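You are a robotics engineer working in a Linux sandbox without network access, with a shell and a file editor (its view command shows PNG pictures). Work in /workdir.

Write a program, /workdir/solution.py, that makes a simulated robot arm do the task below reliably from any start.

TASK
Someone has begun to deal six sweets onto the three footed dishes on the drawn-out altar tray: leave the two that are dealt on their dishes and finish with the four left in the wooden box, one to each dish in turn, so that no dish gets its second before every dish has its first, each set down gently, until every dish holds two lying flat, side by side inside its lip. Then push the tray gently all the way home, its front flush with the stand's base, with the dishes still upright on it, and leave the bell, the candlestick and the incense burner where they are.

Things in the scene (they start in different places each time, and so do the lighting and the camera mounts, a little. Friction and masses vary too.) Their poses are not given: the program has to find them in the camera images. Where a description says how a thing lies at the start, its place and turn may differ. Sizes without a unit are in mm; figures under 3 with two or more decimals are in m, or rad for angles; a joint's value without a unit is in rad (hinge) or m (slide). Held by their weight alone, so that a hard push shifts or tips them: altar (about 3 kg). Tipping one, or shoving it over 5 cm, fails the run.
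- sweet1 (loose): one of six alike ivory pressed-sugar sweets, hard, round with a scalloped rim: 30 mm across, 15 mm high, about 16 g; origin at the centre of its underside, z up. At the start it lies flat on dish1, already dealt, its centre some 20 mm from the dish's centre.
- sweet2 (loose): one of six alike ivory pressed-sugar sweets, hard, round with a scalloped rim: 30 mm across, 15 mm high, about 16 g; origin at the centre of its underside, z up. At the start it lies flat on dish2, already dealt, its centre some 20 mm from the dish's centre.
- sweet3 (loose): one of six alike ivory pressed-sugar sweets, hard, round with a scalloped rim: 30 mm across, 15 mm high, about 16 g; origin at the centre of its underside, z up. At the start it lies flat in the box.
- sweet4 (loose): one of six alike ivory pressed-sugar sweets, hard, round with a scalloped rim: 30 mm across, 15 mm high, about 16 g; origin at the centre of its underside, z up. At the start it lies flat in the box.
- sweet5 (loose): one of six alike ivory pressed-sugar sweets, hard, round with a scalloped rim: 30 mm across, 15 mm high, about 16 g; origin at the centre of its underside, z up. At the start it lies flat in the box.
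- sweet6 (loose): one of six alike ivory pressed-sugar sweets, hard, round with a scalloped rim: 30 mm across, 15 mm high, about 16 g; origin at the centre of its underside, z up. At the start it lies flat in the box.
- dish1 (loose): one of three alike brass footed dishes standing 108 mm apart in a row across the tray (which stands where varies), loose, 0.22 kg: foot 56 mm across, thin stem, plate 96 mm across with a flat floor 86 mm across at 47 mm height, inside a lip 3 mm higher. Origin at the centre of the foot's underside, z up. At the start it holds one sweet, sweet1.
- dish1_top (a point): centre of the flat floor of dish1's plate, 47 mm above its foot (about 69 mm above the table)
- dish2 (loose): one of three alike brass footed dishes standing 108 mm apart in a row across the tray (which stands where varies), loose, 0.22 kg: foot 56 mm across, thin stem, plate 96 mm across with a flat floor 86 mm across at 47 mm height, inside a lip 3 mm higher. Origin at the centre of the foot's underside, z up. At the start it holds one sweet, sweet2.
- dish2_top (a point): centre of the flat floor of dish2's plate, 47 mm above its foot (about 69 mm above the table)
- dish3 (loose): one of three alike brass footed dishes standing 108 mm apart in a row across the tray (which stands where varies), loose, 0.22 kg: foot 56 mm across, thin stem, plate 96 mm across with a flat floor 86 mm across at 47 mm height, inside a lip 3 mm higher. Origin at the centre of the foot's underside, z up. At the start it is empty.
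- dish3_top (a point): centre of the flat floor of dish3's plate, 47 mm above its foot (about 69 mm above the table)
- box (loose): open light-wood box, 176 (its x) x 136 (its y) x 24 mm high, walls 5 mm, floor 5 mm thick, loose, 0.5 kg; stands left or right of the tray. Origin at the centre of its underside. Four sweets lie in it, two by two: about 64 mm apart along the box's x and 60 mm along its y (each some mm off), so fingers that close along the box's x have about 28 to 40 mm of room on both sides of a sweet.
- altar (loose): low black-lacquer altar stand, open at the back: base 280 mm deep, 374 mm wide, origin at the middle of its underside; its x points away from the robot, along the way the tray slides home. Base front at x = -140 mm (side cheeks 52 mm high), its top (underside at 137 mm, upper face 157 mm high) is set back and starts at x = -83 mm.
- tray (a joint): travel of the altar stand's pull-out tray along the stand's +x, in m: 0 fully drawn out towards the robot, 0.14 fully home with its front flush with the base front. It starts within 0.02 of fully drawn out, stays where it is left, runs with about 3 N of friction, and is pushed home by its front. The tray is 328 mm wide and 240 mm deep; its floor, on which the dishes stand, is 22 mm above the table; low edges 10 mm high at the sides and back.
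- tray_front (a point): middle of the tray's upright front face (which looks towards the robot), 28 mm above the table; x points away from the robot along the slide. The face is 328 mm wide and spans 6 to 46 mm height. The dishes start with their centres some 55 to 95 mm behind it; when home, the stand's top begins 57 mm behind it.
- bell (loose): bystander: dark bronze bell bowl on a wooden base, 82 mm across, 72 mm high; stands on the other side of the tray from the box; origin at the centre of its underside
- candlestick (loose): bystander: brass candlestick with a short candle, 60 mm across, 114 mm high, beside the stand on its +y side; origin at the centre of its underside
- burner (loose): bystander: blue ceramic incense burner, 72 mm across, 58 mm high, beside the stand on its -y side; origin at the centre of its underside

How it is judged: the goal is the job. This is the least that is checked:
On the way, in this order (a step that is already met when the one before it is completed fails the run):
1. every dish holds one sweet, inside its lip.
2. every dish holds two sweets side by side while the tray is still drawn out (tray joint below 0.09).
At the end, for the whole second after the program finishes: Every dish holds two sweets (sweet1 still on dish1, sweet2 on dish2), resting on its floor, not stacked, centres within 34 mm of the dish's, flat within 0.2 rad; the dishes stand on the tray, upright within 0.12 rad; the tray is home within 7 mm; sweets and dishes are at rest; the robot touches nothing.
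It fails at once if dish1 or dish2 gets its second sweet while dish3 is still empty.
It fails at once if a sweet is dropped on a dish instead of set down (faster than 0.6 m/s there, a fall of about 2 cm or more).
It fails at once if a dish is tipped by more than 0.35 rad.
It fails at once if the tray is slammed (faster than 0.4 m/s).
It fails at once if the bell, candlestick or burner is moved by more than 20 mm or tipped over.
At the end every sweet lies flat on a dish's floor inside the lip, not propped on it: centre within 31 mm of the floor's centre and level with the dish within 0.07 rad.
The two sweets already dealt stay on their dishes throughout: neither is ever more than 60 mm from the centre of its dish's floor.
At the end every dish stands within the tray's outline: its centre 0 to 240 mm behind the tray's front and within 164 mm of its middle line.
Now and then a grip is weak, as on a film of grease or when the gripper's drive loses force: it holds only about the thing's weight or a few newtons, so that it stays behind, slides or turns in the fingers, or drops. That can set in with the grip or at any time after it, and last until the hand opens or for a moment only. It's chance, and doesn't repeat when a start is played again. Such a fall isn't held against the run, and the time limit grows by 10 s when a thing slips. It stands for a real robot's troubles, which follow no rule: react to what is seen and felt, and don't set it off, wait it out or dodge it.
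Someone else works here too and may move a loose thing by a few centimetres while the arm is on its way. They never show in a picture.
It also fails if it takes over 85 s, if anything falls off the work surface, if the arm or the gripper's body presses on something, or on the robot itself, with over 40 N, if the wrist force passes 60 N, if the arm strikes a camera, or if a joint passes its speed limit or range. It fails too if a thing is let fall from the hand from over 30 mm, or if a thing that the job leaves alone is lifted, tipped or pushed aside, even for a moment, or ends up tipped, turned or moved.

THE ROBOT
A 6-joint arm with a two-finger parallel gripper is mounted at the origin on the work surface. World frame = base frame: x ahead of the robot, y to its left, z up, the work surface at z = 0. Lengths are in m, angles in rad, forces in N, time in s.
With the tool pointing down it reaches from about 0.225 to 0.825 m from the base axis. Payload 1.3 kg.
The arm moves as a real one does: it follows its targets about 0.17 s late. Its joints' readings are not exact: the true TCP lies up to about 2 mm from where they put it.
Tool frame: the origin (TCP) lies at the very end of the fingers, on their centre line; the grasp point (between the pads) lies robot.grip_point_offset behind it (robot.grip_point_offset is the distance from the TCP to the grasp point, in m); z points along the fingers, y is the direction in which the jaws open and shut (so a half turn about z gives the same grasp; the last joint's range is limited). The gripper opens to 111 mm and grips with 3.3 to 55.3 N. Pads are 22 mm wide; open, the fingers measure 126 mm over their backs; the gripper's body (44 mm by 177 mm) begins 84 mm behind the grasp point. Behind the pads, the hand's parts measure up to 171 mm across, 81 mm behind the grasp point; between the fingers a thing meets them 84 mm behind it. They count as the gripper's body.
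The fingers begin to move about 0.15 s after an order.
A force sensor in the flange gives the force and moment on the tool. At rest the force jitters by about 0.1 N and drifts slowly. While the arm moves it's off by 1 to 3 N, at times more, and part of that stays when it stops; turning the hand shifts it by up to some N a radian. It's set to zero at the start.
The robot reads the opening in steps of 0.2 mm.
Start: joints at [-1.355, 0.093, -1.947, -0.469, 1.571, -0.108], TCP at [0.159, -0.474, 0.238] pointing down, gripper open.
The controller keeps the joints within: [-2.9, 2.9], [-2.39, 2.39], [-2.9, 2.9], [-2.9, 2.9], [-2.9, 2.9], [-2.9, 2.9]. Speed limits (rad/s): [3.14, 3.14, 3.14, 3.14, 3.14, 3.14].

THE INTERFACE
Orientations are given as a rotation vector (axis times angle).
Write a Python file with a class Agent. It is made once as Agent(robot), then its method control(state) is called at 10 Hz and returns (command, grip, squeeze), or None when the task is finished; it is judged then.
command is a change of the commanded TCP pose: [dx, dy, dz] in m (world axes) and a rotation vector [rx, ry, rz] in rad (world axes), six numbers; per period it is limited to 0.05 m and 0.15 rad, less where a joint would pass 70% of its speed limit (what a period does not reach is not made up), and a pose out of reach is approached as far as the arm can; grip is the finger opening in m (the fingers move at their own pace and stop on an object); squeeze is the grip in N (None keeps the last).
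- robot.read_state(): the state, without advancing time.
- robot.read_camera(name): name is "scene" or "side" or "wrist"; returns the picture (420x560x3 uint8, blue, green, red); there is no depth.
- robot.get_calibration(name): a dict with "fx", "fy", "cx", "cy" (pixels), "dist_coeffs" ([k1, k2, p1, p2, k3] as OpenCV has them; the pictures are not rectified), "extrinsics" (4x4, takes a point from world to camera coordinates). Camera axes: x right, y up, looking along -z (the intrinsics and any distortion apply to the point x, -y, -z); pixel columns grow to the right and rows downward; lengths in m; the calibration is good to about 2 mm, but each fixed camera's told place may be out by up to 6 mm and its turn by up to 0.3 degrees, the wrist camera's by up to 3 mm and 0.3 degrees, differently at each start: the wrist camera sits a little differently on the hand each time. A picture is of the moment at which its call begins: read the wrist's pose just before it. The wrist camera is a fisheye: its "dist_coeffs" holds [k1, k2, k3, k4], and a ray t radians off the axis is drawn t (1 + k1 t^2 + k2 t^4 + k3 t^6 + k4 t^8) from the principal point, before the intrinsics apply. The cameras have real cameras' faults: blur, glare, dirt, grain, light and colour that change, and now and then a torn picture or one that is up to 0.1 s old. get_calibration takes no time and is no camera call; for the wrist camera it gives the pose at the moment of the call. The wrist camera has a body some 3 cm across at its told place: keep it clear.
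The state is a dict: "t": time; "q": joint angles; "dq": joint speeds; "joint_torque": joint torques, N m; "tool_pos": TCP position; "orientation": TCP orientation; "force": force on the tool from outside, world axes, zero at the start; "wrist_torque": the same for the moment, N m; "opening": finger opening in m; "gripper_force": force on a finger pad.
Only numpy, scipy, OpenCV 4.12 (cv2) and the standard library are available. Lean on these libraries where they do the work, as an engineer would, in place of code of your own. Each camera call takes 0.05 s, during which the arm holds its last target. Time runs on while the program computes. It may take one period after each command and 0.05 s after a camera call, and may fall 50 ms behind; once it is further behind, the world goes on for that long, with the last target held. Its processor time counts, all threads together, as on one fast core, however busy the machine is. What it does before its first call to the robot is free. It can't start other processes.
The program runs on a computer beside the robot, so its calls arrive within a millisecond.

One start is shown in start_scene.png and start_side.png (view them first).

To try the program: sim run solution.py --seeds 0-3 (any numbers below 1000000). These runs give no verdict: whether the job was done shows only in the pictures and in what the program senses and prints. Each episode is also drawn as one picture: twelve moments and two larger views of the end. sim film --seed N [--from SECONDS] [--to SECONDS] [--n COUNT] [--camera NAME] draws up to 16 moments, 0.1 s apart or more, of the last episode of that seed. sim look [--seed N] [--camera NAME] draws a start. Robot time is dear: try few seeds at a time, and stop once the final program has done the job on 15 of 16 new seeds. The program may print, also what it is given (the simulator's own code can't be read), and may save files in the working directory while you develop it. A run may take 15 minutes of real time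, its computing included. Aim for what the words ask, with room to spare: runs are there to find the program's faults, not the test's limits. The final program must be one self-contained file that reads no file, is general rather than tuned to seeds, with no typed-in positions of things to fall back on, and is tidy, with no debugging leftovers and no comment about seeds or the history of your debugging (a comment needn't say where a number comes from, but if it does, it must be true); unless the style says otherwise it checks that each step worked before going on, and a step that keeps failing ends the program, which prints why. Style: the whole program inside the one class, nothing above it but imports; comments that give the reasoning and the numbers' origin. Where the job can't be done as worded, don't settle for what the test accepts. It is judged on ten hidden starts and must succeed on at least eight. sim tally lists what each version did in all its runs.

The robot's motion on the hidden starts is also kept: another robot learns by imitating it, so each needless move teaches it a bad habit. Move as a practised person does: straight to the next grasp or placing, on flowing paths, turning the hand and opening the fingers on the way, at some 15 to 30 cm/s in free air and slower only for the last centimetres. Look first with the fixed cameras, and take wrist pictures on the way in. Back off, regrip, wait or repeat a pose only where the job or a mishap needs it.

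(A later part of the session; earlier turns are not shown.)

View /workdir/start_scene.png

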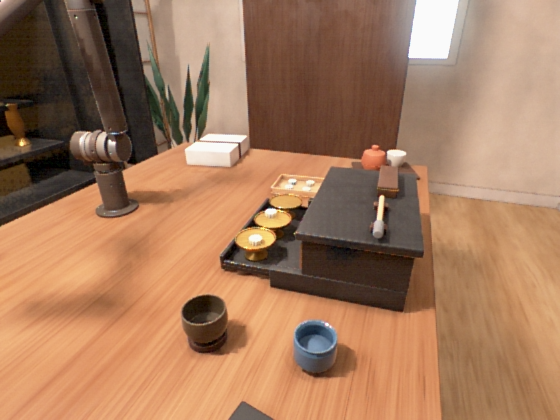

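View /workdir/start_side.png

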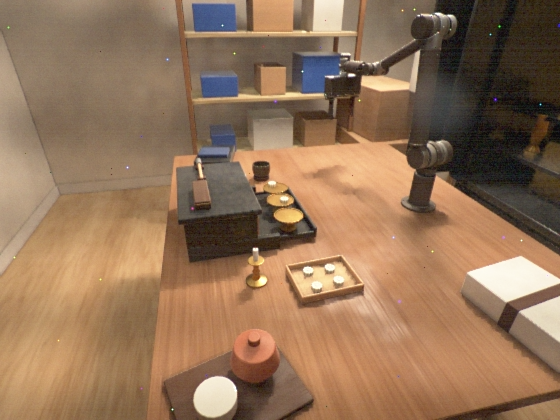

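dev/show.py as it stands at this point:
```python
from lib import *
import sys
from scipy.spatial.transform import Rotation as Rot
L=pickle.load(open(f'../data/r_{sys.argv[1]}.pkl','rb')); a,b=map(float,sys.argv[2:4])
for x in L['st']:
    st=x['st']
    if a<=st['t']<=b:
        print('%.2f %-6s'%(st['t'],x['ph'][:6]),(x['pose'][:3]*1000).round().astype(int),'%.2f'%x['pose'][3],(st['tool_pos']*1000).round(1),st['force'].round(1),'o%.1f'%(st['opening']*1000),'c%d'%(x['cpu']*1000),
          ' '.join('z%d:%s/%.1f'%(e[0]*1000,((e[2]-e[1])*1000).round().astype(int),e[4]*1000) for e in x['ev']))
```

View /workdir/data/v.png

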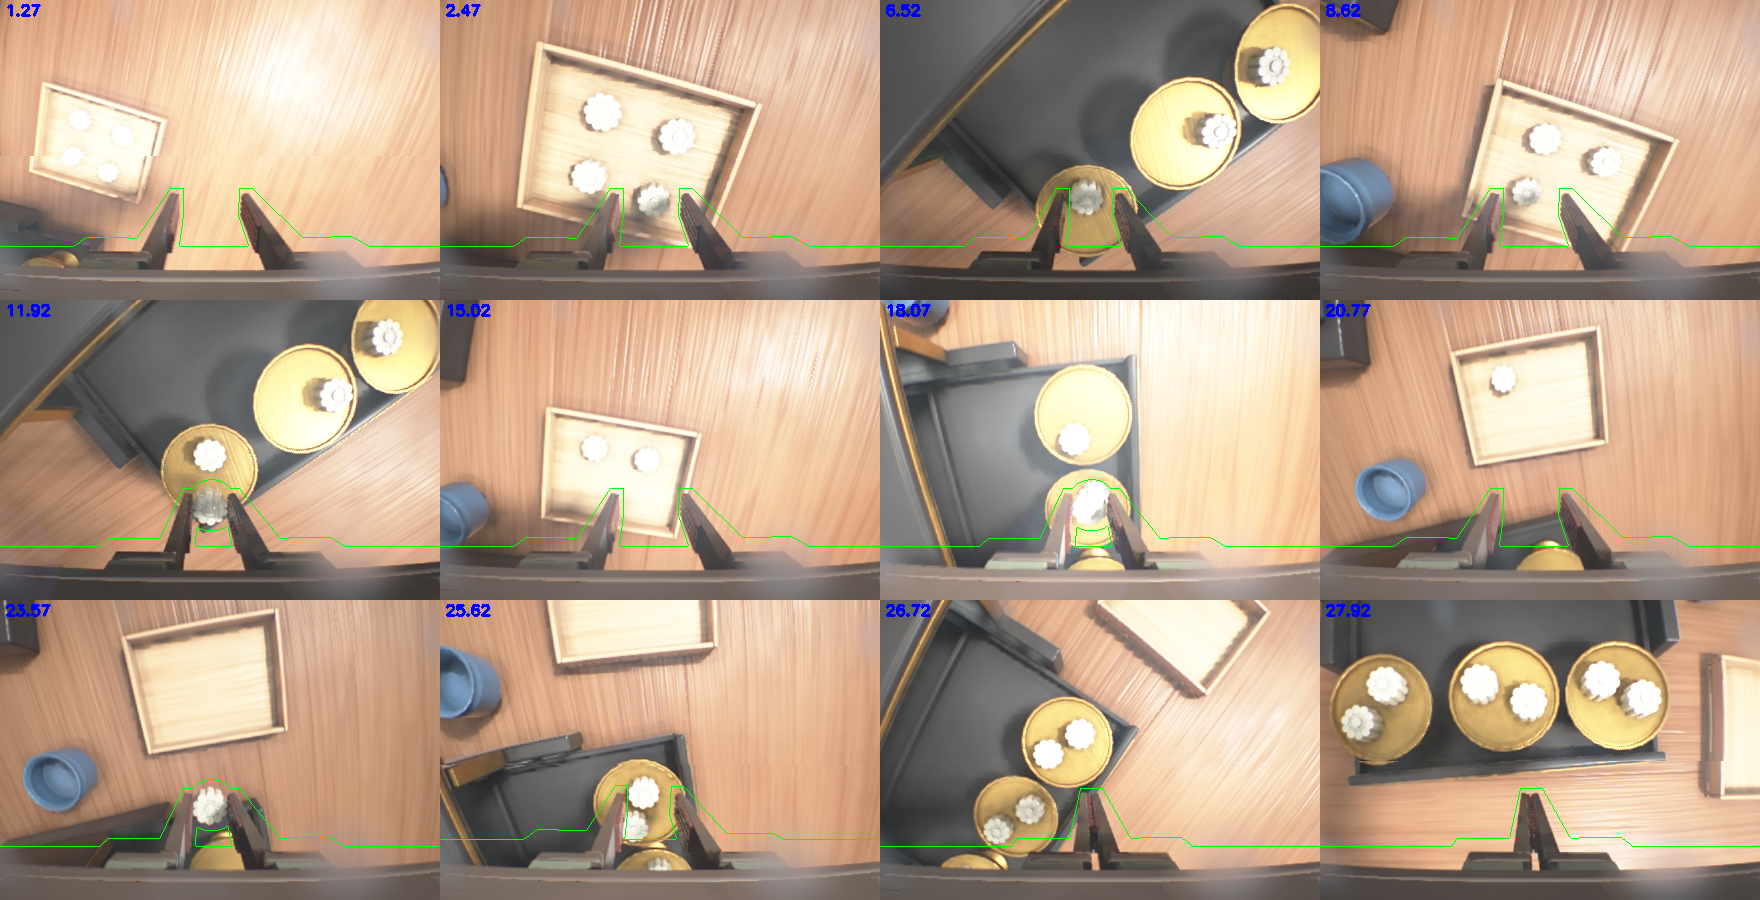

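View /workdir/pics/film_29_9.png

```bash
cd /workdir; rm -f data/tmp_*; sim film --seed 9 --from 18.8 --to 24.5 --n 12 --camera wrist; cd dev; python3 show.py 10 0 5 | cut -c1-150 | tail -22
```

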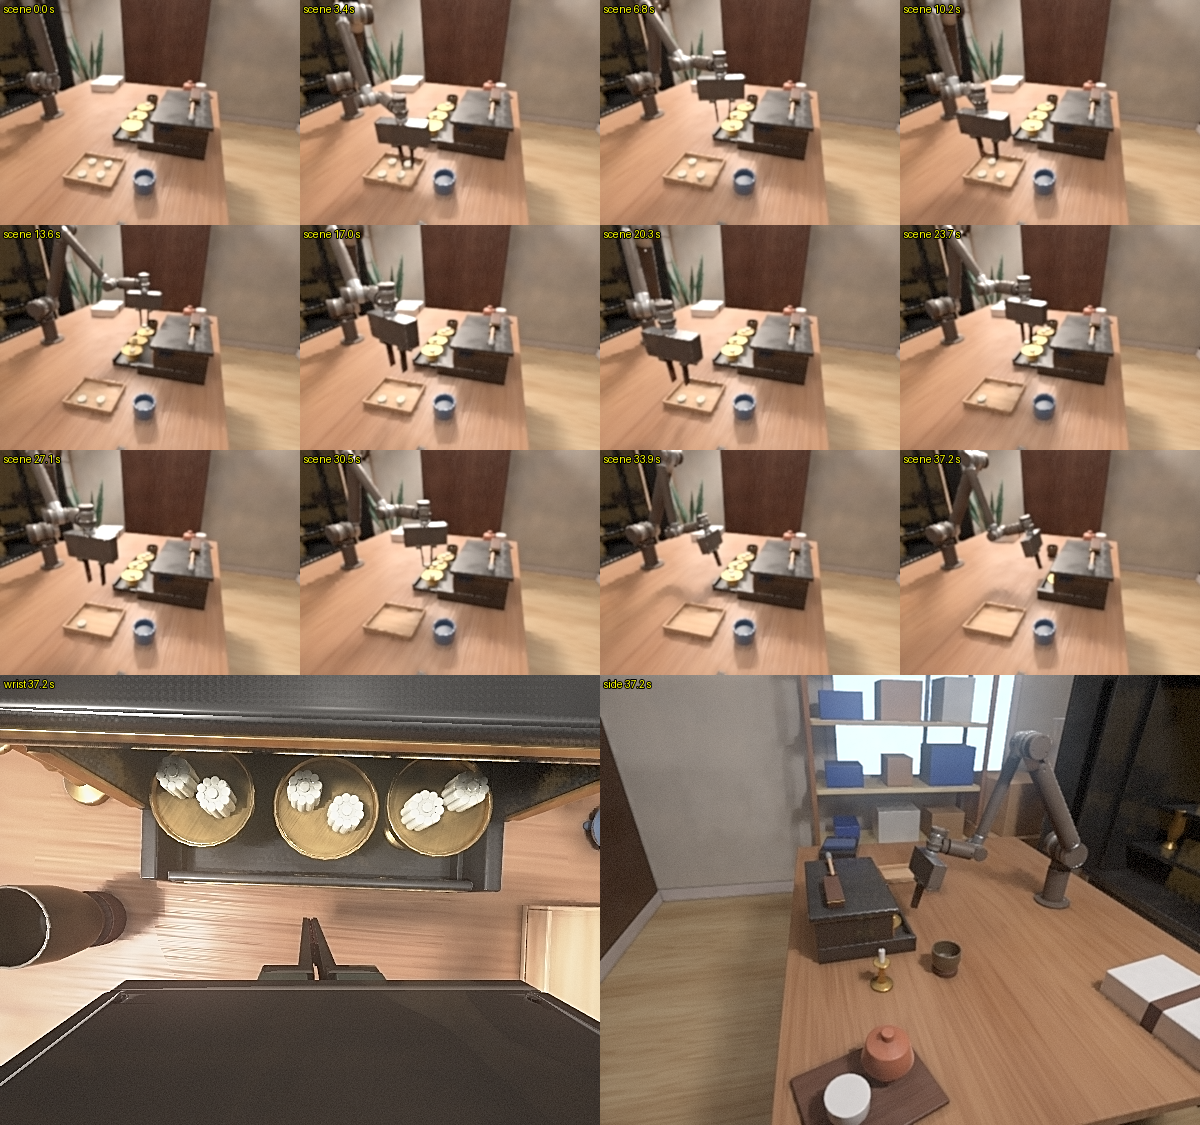

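```text
picture: /workdir/pics/part_0_9.png
2.49 pick   [362  49 118] 0.46 [332.  -18.8 115.6] [ 2.2 -2.9 -0.3] o52.0 c2 
2.59 pick   [372  74 118] 0.54 [341.9   5.8 115.7] [ 0.9 -2.8 -0.6] o52.0 c3 
2.69 pick   [382  99 118] 0.62 [351.7  30.4 115.8] [ 1.3 -2.9 -1.4] o52.0 c3 
2.79 pick   [392 124 118] 0.70 [361.9  55.1 116. ] [ 1.5 -2.  -1.1] o52.0 c5 
2.89 pick   [401 149 118] 0.78 [372.6  79.9 116.5] [ 1.9 -2.8 -0.5] o52.0 c5 
2.99 pick   [411 174 118] 0.87 [382.7 104.8 116.6] [ 2.6 -2.1 -1. ] o52.0 c3 
3.09 pick   [421 200 118] 0.95 [392.6 129.7 116.5] [ 1.7 -3.4 -1. ] o52.0 c2 
3.19 pick   [431 225 118] 1.03 [402.5 154.6 116.5] [ 1.4 -2.5 -1.2] o52.0 c4 
3.29 pick   [441 250 118] 1.11 [412.5 179.5 116.4] [ 1.3 -2.3 -1.8] o52.0 c3 
3.39 pick   [453 283 118] 1.23 [422.5 204.5 116.3] [ 2.2 -2.5 -1.2] o52.0 c46 z24:[ -3 -11]/5.1 z20:[ -6 -15]/4.9
3.54 pick   [463 307 104] 1.32 [433.7 240.9 116.3] [ 2.5 -1.8 -1.2] o52.0 c50 z24:[-1 -4]/4.0 z20:[-2 -5]/3.8
3.69 pick   [469 324  86] 1.39 [446.2 272.9 115.9] [ 3.1 -1.8  0.9] o52.0 c57 z24:[-1 -2]/3.3 z20:[-1 -3]/3.0
3.84 pick   [472 333  68] 1.42 [453.8 300.5 105. ] [ 2.3 -3.8  0.7] o52.0 c57 z24:[-1 -1]/2.7 z20:[-1 -2]/2.6
3.99 pick   [472 333  50] 1.43 [459.8 318.9  88.1] [ 2.9 -1.3 -0.6] o52.0 c56 z24:[-1 -1]/2.2 z20:[-1 -1]/2.1
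4.14 pick   [472 333  32] 1.43 [463.5 329.7  70.2] [ 3.3 -0.8 -1.1] o52.0 c51 z24:[-1 -1]/1.7 z20:[0 0]/1.7
4.29 pick   [472 333  15] 1.43 [466.4 333.5  53.4] [ 2.7 -0.9 -0.4] o52.0 c54 z24:[-1 -1]/1.2 z20:[0 1]/1.3
4.44 pick   [472 333   9] 1.43 [470.4 334.6  37.9] [ 2.7 -2.6 -1.1] o52.0 c53 z24:[-2 -1]/0.9 z20:[1 0]/1.1
4.59 pick   [472 333   9] 1.43 [470.8 334.3  20.9] [ 3.2 -3.2 -1.8] o52.0 c3 
4.69 pick   [472 333   9] 1.43 [471.7 334.6  14.6] [ 3.  -2.2 -0.9] o52.0 c3 
4.79 pick   [472 333   9] 1.43 [471.3 334.4  11.1] [ 2.5 -1.  -0.8] o52.0 c0 
4.89 pick   [472 333   9] 1.43 [471.6 334.5  10.4] [ 2.7 -1.7 -0.5] o52.0 c0 
4.99 pick   [472 333   9] 1.43 [471.6 334.4  10. ] [ 2.7 -1.2 -0.7] o48.6 c0
```

View /workdir/pics/part_0_9.png

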